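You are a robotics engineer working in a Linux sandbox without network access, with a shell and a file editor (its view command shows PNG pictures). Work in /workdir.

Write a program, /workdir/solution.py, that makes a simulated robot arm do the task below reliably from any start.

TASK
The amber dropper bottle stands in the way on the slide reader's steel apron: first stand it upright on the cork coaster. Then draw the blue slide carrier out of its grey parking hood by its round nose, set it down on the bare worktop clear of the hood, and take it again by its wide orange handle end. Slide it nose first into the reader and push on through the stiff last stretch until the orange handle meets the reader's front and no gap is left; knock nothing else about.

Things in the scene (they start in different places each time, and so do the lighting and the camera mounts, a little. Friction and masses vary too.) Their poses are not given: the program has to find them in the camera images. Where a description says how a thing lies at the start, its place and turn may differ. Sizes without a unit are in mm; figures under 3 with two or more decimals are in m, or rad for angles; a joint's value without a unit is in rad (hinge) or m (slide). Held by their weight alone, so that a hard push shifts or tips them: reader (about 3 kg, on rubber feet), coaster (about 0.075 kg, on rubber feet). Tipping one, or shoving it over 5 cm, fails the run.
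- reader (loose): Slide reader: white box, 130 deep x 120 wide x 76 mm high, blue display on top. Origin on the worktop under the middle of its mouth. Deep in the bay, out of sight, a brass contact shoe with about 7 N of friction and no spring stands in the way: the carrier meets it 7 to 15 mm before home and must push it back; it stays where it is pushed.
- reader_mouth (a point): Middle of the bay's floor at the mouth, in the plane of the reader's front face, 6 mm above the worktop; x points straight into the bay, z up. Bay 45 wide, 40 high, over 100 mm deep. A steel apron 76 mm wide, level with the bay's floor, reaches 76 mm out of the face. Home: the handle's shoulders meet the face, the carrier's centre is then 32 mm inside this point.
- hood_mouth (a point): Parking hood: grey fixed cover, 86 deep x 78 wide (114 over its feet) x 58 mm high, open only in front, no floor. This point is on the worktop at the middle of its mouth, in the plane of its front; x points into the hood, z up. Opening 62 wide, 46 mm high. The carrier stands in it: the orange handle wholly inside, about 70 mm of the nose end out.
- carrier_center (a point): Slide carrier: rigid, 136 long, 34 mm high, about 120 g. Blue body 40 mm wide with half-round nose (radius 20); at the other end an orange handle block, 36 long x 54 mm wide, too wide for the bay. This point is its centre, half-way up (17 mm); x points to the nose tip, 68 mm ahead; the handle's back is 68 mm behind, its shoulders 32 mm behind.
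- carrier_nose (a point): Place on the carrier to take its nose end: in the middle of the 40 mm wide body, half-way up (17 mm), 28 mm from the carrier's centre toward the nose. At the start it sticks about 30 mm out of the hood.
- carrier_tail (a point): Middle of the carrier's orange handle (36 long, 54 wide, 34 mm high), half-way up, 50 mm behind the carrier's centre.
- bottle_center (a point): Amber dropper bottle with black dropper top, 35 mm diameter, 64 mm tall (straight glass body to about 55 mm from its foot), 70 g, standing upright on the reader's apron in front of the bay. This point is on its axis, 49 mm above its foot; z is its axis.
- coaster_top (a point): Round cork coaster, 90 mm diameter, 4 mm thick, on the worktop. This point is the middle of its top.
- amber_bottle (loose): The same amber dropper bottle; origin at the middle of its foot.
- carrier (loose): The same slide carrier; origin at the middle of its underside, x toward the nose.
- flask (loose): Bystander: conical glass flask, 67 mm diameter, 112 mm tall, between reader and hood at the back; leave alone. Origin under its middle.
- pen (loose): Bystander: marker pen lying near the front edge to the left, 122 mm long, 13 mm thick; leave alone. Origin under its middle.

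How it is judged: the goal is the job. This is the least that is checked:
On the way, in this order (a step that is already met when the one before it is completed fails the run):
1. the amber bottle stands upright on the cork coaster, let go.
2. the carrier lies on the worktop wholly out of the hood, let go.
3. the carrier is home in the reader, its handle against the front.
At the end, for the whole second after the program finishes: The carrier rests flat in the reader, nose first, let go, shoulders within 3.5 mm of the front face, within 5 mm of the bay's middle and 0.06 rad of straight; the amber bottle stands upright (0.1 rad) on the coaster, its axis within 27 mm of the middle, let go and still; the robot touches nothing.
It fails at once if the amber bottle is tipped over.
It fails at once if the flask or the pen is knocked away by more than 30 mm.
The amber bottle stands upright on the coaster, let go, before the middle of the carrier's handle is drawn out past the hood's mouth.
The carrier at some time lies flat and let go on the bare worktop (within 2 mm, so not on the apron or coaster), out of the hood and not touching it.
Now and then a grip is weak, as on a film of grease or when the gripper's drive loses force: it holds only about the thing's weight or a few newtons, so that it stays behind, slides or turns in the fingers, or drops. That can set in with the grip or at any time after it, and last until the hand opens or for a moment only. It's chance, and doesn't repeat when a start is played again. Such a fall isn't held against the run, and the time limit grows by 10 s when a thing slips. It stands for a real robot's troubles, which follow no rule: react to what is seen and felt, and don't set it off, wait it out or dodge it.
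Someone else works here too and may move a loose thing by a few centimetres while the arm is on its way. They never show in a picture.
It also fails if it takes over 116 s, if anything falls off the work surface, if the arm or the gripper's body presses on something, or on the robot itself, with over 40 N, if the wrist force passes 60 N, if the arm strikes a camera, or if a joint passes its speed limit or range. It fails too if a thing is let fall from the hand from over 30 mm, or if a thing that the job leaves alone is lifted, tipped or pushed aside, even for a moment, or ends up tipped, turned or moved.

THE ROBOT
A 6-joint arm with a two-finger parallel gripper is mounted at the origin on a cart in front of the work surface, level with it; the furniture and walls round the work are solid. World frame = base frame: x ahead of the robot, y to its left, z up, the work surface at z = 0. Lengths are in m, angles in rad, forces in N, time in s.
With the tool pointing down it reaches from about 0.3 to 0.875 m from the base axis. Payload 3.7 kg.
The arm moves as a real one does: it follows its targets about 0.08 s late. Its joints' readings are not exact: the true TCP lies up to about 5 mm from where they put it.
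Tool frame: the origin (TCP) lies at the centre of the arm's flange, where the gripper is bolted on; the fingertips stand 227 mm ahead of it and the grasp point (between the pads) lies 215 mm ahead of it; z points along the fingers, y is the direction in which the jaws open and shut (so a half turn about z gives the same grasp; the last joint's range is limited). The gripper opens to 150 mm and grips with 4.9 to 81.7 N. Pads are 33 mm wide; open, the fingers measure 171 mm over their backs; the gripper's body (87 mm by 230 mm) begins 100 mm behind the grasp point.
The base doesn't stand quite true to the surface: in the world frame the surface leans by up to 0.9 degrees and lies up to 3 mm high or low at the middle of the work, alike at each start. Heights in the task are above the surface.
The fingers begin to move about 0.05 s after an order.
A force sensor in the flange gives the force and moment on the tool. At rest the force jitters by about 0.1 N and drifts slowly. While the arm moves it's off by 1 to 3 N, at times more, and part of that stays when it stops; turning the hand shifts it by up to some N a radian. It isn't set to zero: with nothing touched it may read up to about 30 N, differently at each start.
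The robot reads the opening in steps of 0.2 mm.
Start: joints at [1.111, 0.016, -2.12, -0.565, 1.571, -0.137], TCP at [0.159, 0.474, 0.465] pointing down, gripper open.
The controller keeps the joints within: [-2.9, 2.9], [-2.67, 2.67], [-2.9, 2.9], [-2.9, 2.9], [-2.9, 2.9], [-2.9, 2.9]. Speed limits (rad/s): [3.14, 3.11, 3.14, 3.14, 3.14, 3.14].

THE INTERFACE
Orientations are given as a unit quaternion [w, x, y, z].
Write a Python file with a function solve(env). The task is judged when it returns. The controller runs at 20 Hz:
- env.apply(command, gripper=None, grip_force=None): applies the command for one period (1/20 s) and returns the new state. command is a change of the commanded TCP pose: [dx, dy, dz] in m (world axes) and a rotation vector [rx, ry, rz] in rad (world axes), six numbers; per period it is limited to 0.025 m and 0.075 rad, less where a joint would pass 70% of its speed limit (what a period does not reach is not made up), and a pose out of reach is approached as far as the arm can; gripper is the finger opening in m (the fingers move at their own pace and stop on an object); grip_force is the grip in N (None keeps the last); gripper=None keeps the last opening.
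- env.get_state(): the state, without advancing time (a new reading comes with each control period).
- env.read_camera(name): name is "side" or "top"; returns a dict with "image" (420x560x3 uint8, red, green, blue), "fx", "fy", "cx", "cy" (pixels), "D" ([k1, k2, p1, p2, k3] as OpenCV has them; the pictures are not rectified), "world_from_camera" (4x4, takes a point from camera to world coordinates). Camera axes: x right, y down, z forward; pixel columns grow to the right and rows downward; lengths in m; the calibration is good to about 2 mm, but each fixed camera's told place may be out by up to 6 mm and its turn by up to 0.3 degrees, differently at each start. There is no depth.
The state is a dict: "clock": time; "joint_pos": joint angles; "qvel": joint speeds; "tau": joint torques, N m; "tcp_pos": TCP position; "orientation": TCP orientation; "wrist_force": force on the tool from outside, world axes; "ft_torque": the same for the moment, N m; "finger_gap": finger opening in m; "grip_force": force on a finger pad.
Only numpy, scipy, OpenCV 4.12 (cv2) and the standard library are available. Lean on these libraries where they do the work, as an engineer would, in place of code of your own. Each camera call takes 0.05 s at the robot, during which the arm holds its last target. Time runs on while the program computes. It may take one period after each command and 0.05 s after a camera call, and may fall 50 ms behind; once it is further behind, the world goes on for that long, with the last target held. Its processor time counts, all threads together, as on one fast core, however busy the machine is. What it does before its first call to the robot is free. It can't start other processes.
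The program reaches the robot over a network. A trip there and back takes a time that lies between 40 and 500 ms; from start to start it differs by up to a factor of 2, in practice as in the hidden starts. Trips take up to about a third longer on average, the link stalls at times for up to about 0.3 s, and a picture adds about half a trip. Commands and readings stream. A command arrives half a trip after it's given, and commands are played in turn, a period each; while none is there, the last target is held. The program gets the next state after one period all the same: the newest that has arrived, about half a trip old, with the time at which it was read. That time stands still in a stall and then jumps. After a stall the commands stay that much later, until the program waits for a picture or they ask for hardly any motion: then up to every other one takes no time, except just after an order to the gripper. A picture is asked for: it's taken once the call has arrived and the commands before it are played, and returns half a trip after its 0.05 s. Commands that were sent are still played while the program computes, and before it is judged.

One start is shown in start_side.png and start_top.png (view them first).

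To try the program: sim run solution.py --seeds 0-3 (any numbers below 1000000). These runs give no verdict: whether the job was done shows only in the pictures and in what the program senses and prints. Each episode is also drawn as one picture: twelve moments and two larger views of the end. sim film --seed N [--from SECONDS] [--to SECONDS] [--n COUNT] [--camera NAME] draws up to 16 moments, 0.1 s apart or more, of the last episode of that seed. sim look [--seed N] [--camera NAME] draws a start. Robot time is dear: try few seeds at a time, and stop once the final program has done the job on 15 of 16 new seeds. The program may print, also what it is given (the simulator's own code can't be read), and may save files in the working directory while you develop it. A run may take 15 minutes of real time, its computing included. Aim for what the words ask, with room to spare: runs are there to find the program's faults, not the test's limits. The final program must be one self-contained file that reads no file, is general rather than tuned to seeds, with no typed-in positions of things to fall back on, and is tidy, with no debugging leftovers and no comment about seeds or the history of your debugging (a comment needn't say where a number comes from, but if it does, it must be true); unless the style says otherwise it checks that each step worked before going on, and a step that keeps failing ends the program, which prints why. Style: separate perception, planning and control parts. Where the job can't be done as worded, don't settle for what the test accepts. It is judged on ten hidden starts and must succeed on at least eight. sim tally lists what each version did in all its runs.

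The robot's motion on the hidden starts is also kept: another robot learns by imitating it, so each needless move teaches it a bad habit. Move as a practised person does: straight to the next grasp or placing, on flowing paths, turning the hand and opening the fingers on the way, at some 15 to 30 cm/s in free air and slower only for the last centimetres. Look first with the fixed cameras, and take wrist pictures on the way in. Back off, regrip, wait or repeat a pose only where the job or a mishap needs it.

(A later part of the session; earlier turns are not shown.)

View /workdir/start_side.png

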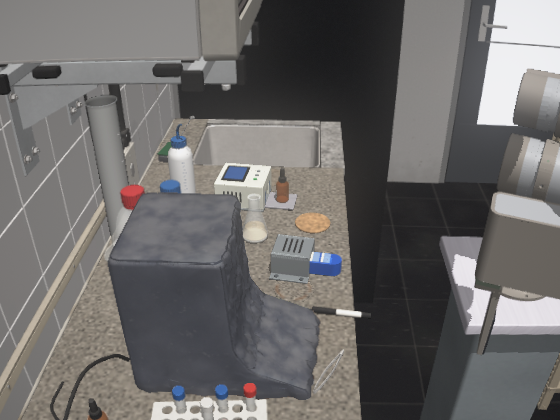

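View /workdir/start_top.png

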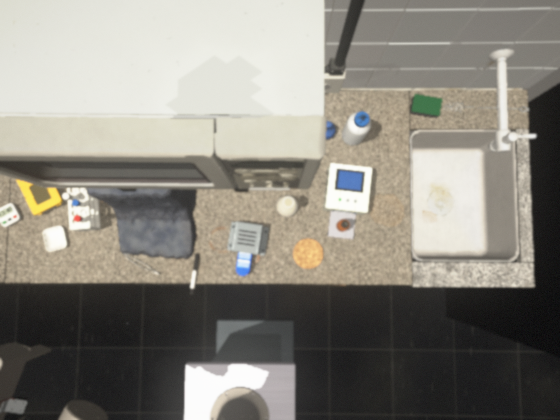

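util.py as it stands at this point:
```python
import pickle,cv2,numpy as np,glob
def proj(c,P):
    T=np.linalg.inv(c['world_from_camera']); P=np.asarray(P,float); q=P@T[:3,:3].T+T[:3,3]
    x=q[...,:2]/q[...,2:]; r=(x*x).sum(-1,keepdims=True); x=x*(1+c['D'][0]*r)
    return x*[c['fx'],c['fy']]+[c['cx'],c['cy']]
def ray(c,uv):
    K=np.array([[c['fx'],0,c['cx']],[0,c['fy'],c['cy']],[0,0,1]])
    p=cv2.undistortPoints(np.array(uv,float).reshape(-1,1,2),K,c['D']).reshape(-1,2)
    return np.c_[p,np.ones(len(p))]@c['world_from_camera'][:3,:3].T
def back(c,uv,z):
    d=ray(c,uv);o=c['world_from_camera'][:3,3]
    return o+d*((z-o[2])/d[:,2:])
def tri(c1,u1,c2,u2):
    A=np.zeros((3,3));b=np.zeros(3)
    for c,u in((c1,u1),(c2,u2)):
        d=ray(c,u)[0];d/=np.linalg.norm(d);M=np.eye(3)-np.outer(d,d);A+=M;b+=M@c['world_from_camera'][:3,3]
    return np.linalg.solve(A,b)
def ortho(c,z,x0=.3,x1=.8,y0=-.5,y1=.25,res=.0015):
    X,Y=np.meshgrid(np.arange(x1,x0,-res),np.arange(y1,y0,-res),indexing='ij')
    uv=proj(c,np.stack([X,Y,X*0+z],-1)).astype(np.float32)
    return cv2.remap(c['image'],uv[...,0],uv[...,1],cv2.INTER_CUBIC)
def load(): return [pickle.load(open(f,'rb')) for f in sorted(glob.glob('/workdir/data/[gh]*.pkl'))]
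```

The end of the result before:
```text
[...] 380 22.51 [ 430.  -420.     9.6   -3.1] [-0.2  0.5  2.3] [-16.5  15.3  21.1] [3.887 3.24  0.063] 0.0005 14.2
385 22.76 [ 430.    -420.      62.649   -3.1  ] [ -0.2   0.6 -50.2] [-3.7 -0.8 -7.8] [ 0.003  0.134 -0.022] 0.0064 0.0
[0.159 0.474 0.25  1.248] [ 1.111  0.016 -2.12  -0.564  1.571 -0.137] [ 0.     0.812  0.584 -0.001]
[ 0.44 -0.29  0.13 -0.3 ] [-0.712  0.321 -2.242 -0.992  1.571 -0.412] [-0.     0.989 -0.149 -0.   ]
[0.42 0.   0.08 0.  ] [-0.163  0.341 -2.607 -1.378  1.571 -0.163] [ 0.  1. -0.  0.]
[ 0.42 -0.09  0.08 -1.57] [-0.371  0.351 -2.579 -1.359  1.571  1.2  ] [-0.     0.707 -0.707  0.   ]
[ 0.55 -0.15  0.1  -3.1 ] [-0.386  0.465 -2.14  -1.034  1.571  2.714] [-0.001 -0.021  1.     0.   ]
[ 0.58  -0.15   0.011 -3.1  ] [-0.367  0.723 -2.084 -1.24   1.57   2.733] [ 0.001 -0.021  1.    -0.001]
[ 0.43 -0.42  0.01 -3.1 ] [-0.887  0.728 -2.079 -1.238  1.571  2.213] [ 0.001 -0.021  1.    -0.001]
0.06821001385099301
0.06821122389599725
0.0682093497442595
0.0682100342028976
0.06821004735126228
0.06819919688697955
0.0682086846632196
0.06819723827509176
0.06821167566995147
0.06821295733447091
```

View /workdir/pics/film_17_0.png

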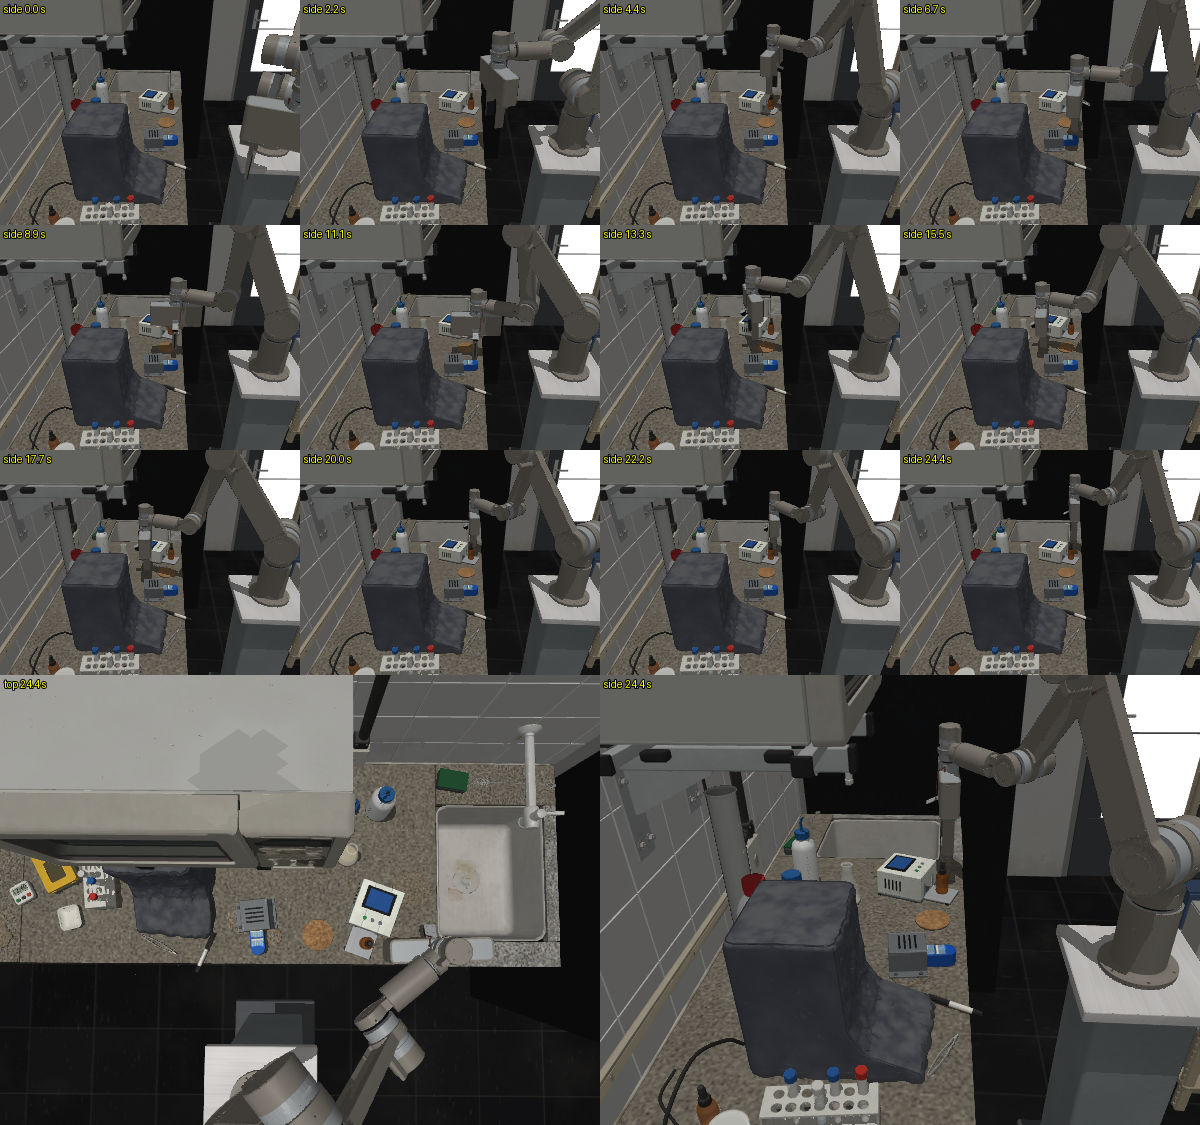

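```bash
cd /workdir; python3 - <<'E'
from util import *
L,P=pickle.load(open('data/ex.pkl','rb'))
def frame(c,pose,z,hx,hy,res):
    X,Y=np.meshgrid(np.arange(hx,-hx,-res),np.arange(hy,-hy,-res),indexing='ij')
    cs,sn=np.cos(pose[2]),np.sin(pose[2])
    uv=proj(c,np.stack([pose[0]+cs*X-sn*Y,pose[1]+sn*X+cs*Y,X*0+z],-1)).astype(np.float32)
    im=cv2.remap(c['image'],uv[...,0],uv[...,1],cv2.INTER_CUBIC)
    k=int(round(.02/res)); im[int(round(hx/res))%k::k,::3]=(255,0,0); im[::3,int(round(hy/res))%k::k]=(255,0,0)
    return im
ims=[np.hstack([frame(p[n],p['cmd'][[0,1,3]],p['cmd'][2]+.2,.08,.14,.0005) for n in('top','side')]) for p in P[1:6]]
cv2.imwrite('v.png',np.vstack(ims)[...,::-1])
a=cv2.resize(P[3]['side']['image'][70:250,230:420],None,fx=5,fy=5,interpolation=cv2.INTER_CUBIC)
b=cv2.resize(P[2]['side']['image'][80:290,280:420],None,fx=5,fy=5,interpolation=cv2.INTER_CUBIC)[:900]
cv2.imwrite('w.png',np.hstack([a,b])[...,::-1])
E
```

View /workdir/v.png

View /workdir/w.png

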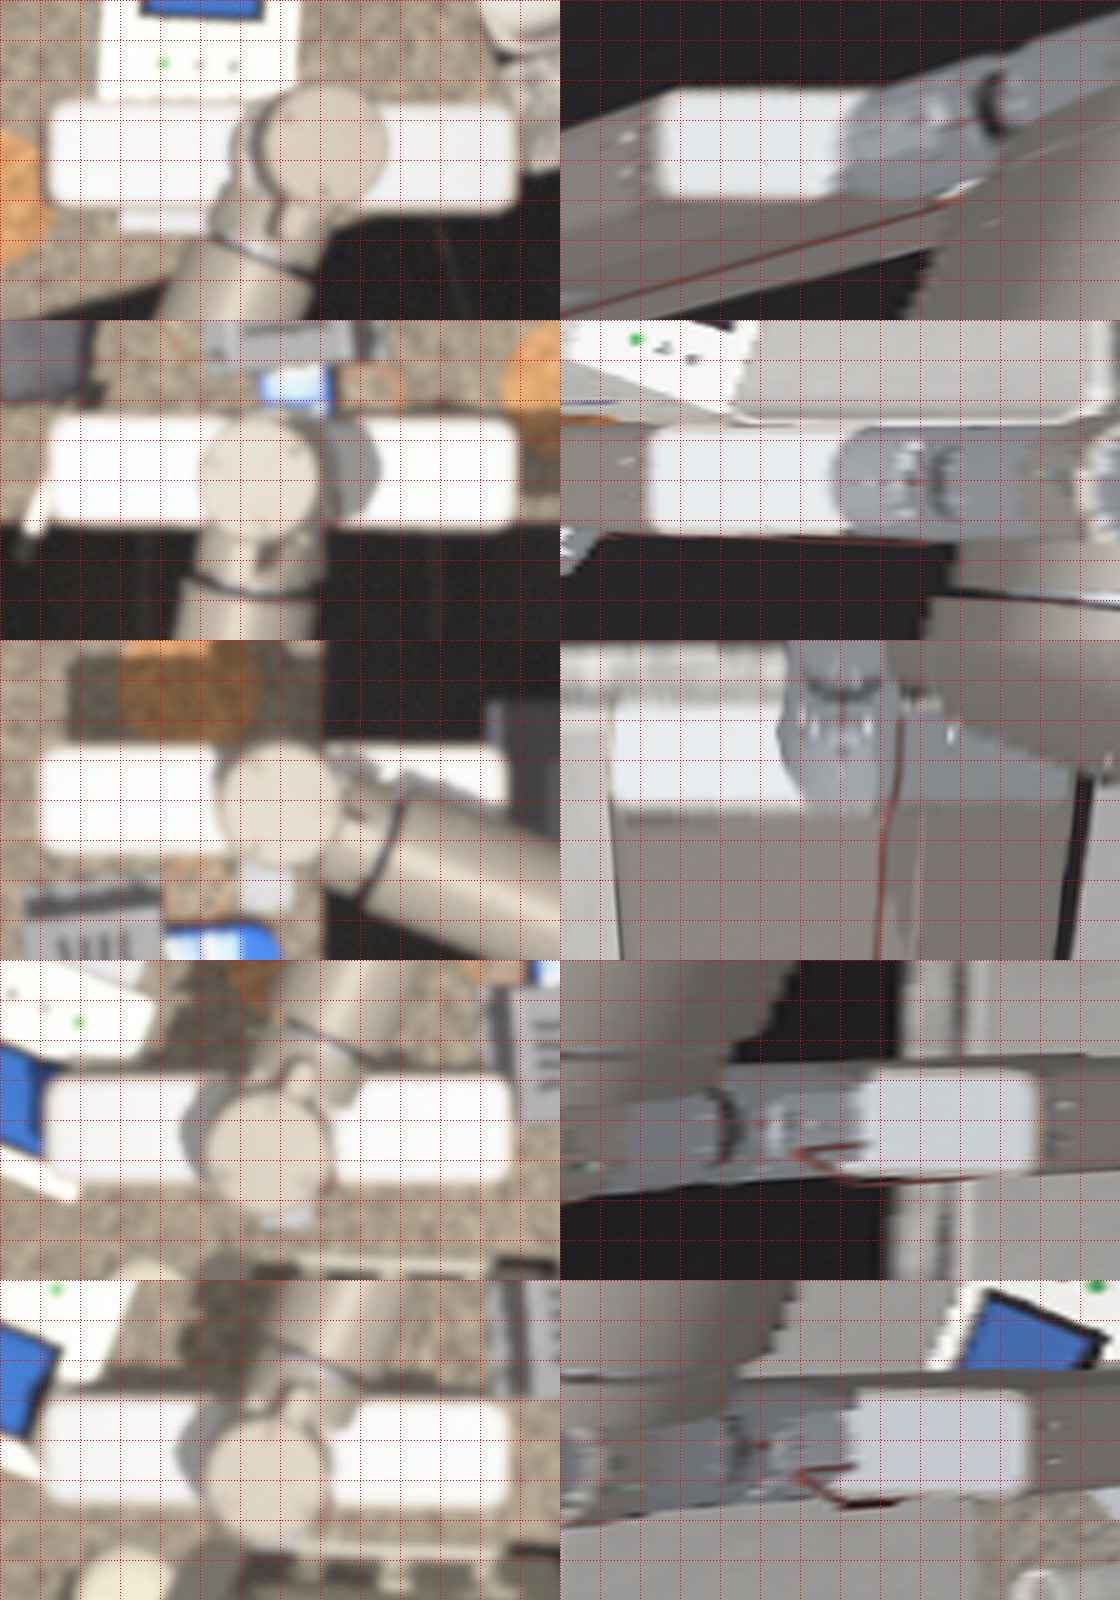

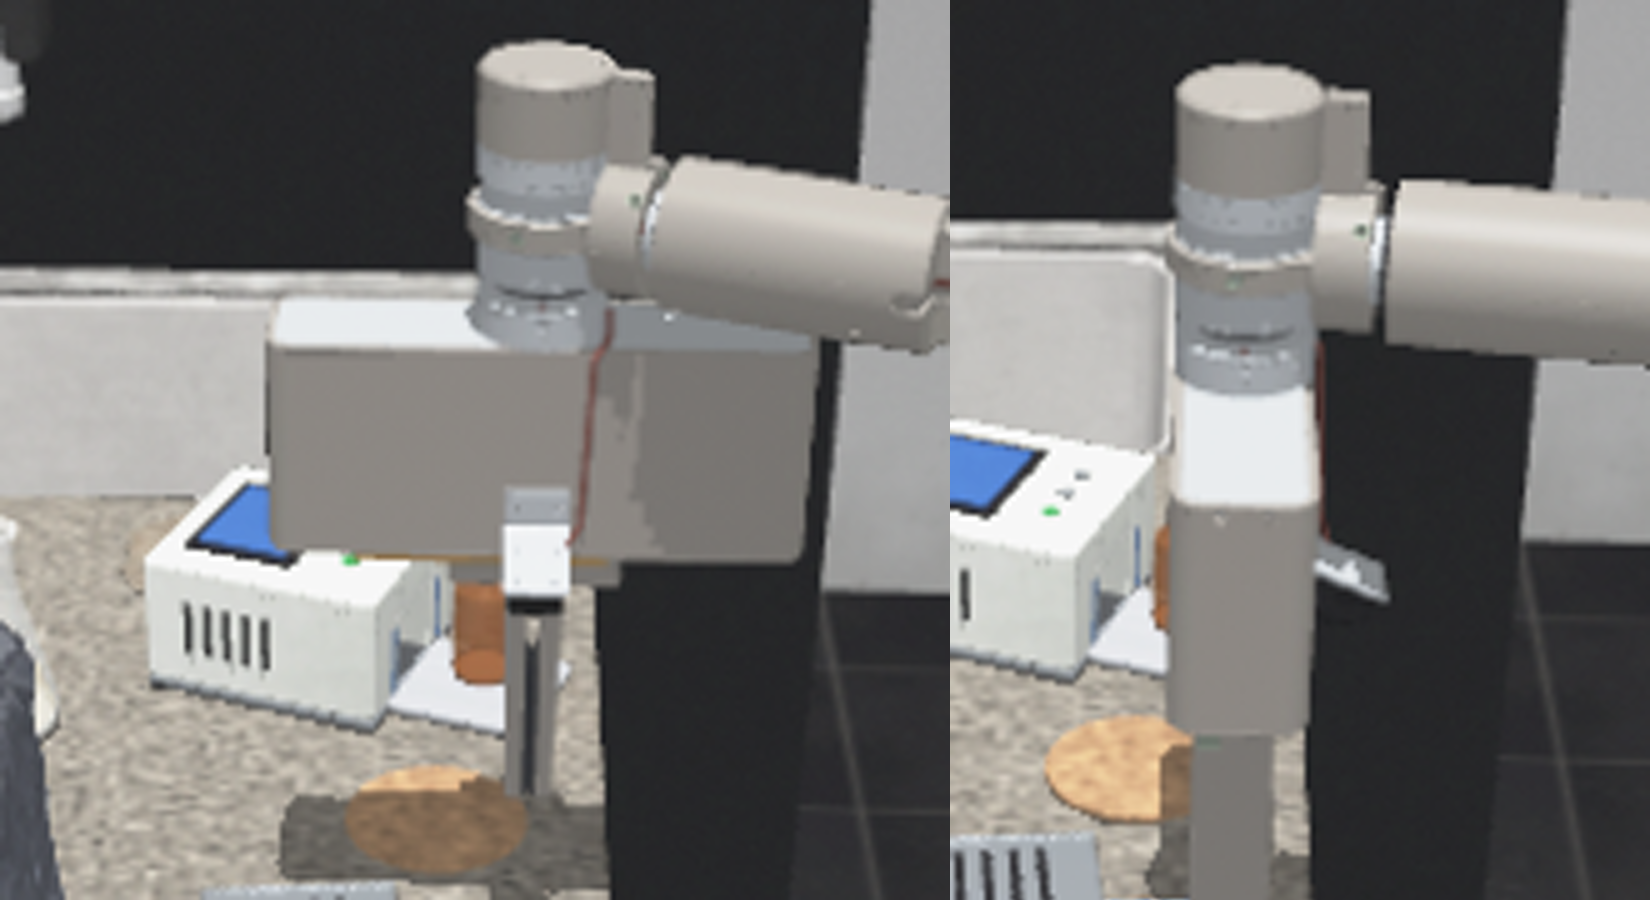

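```bash
cd /workdir; python3 - <<'E'
from util import *
D=load()
rows=[]
for n,sl in(('top',np.s_[160:290,200:400]),('side',np.s_[150:300,200:400])):
  for i in (2,6,11,4):
    im=D[i][n][0]['image'][sl].astype(np.float32)+8
    g=np.median(im.reshape(-1,3),0) if n=='top' else np.median(D[i][n][0]['image'][190:300,320:345].reshape(-1,3),0)+8
    l=np.log(im/g); w=l[...,0]-l[...,2]; b=l.mean(-1)
    print(n,i,g)
    cm=lambda x,s:cv2.applyColorMap(np.clip(128+x/s*127,0,255).astype(np.uint8),cv2.COLORMAP_JET)[...,::-1]
    rows.append(cv2.resize(np.hstack([D[i][n][0]['image'][sl],cm(w,1.2),cm(b,.8)]),None,fx=3,fy=3,interpolation=cv2.INTER_NEAREST))
cv2.imwrite('v.png',np.vstack(rows[:4])[...,::-1]);cv2.imwrite('w.png',np.vstack(rows[4:])[...,::-1])
E
```

View /workdir/v.png

View /workdir/w.png

```text
top 2 [194. 180. 159.]
top 6 [166. 154. 138.]
top 11 [173. 159. 141.]
top 4 [215. 196. 171.]
side 2 [161. 154. 144.]
side 6 [160. 153. 143.]
side 11 [164. 155. 139.]
side 4 [179. 167. 153.]
```

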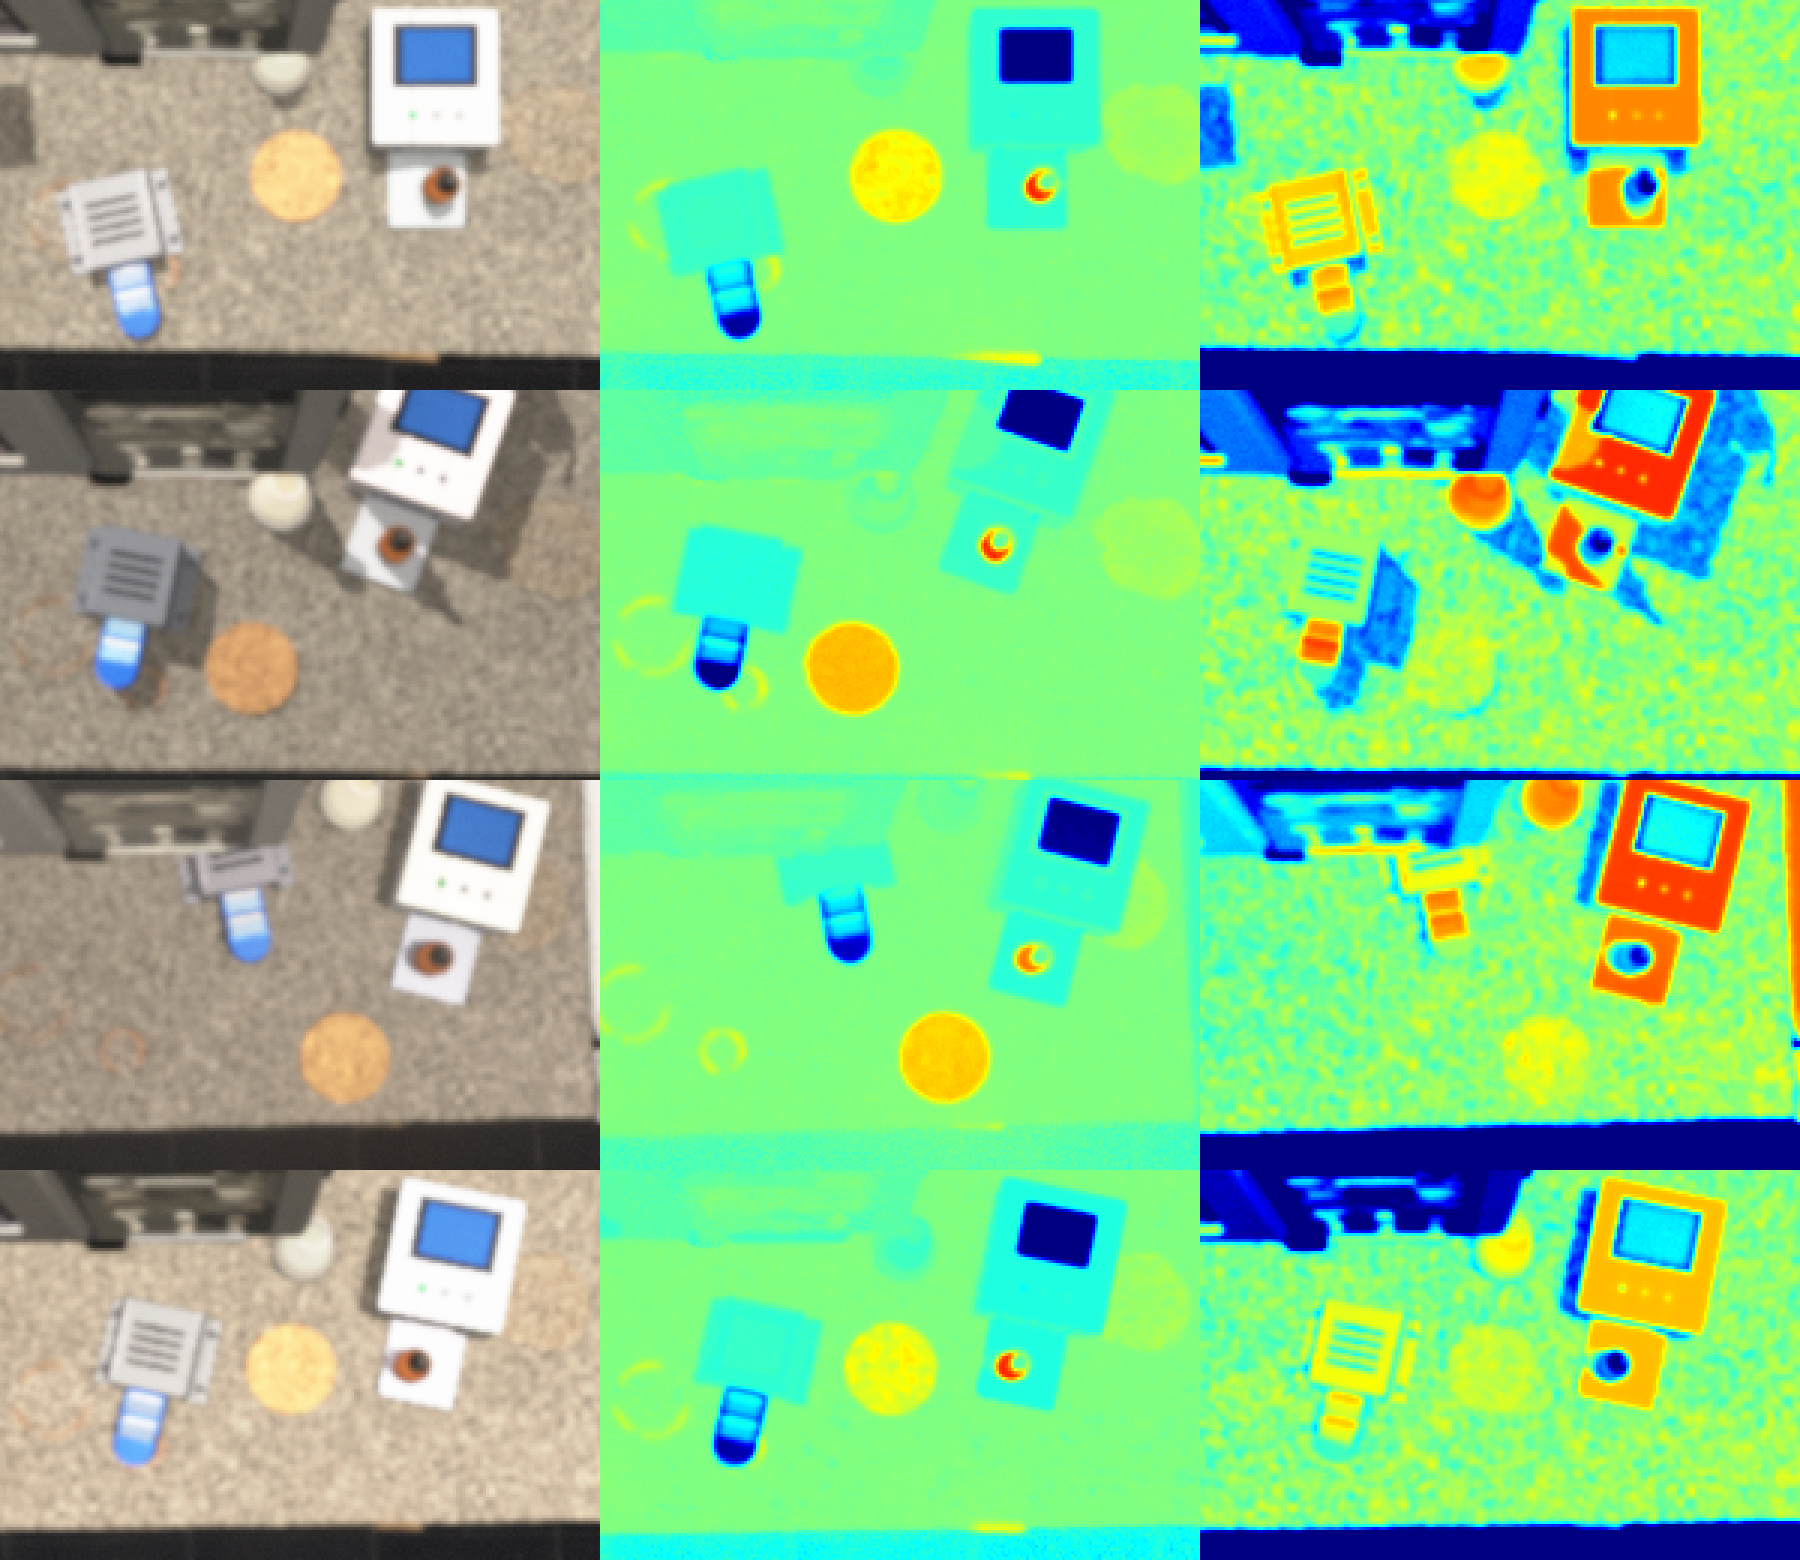

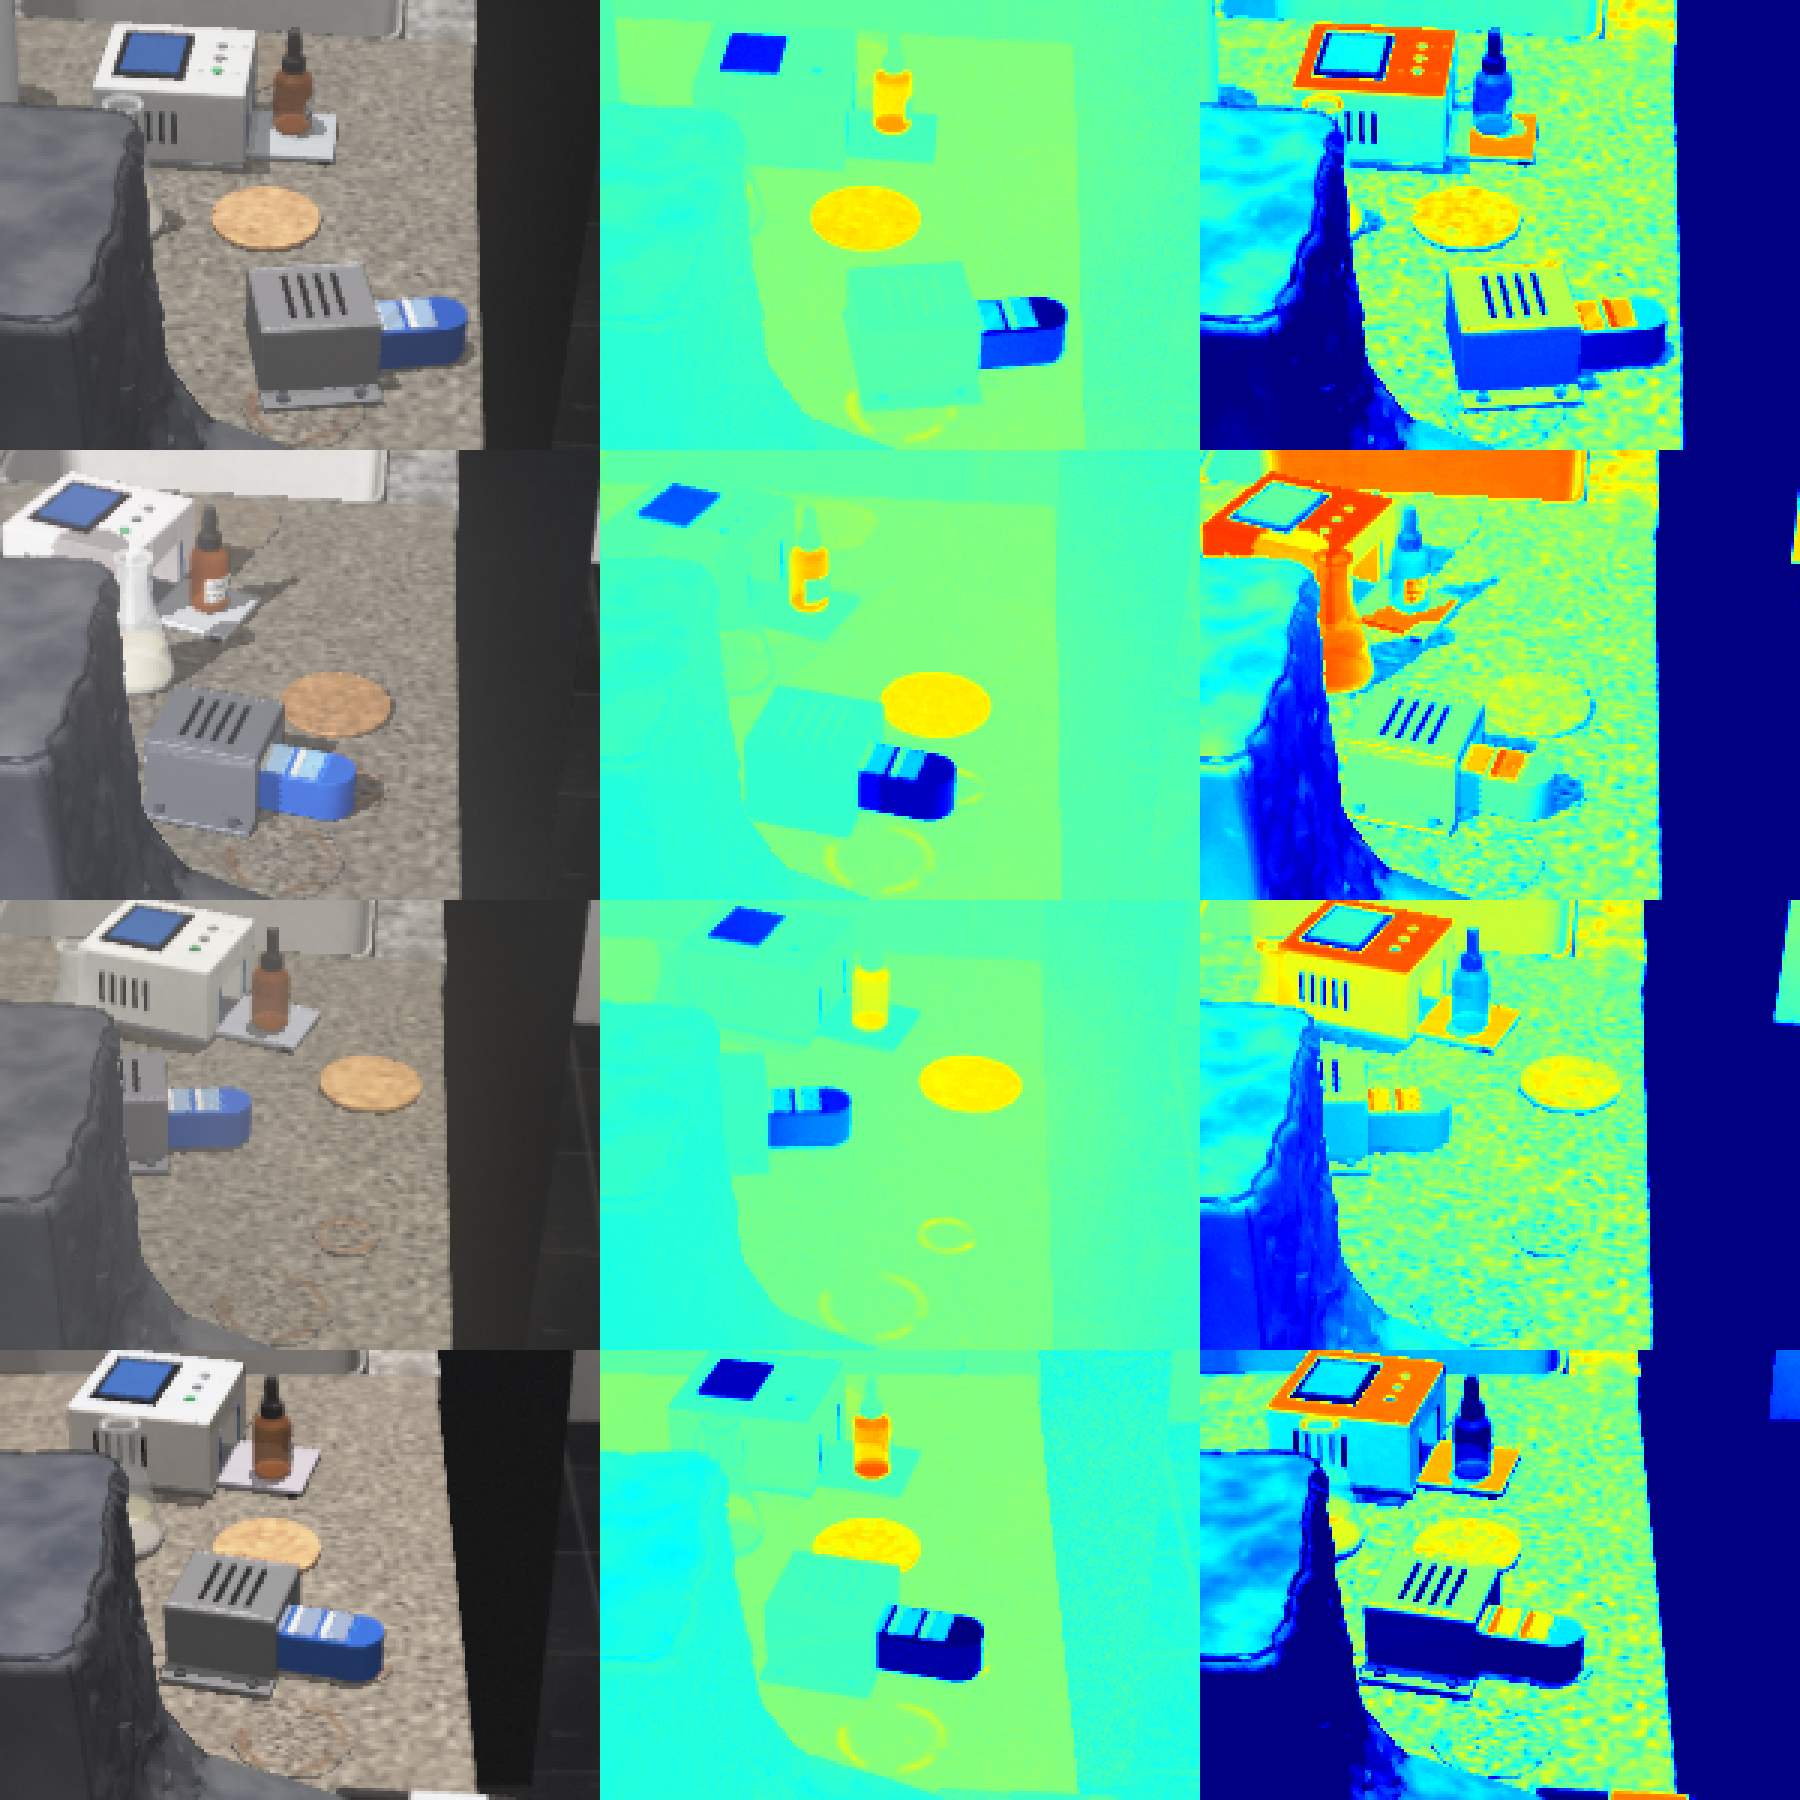

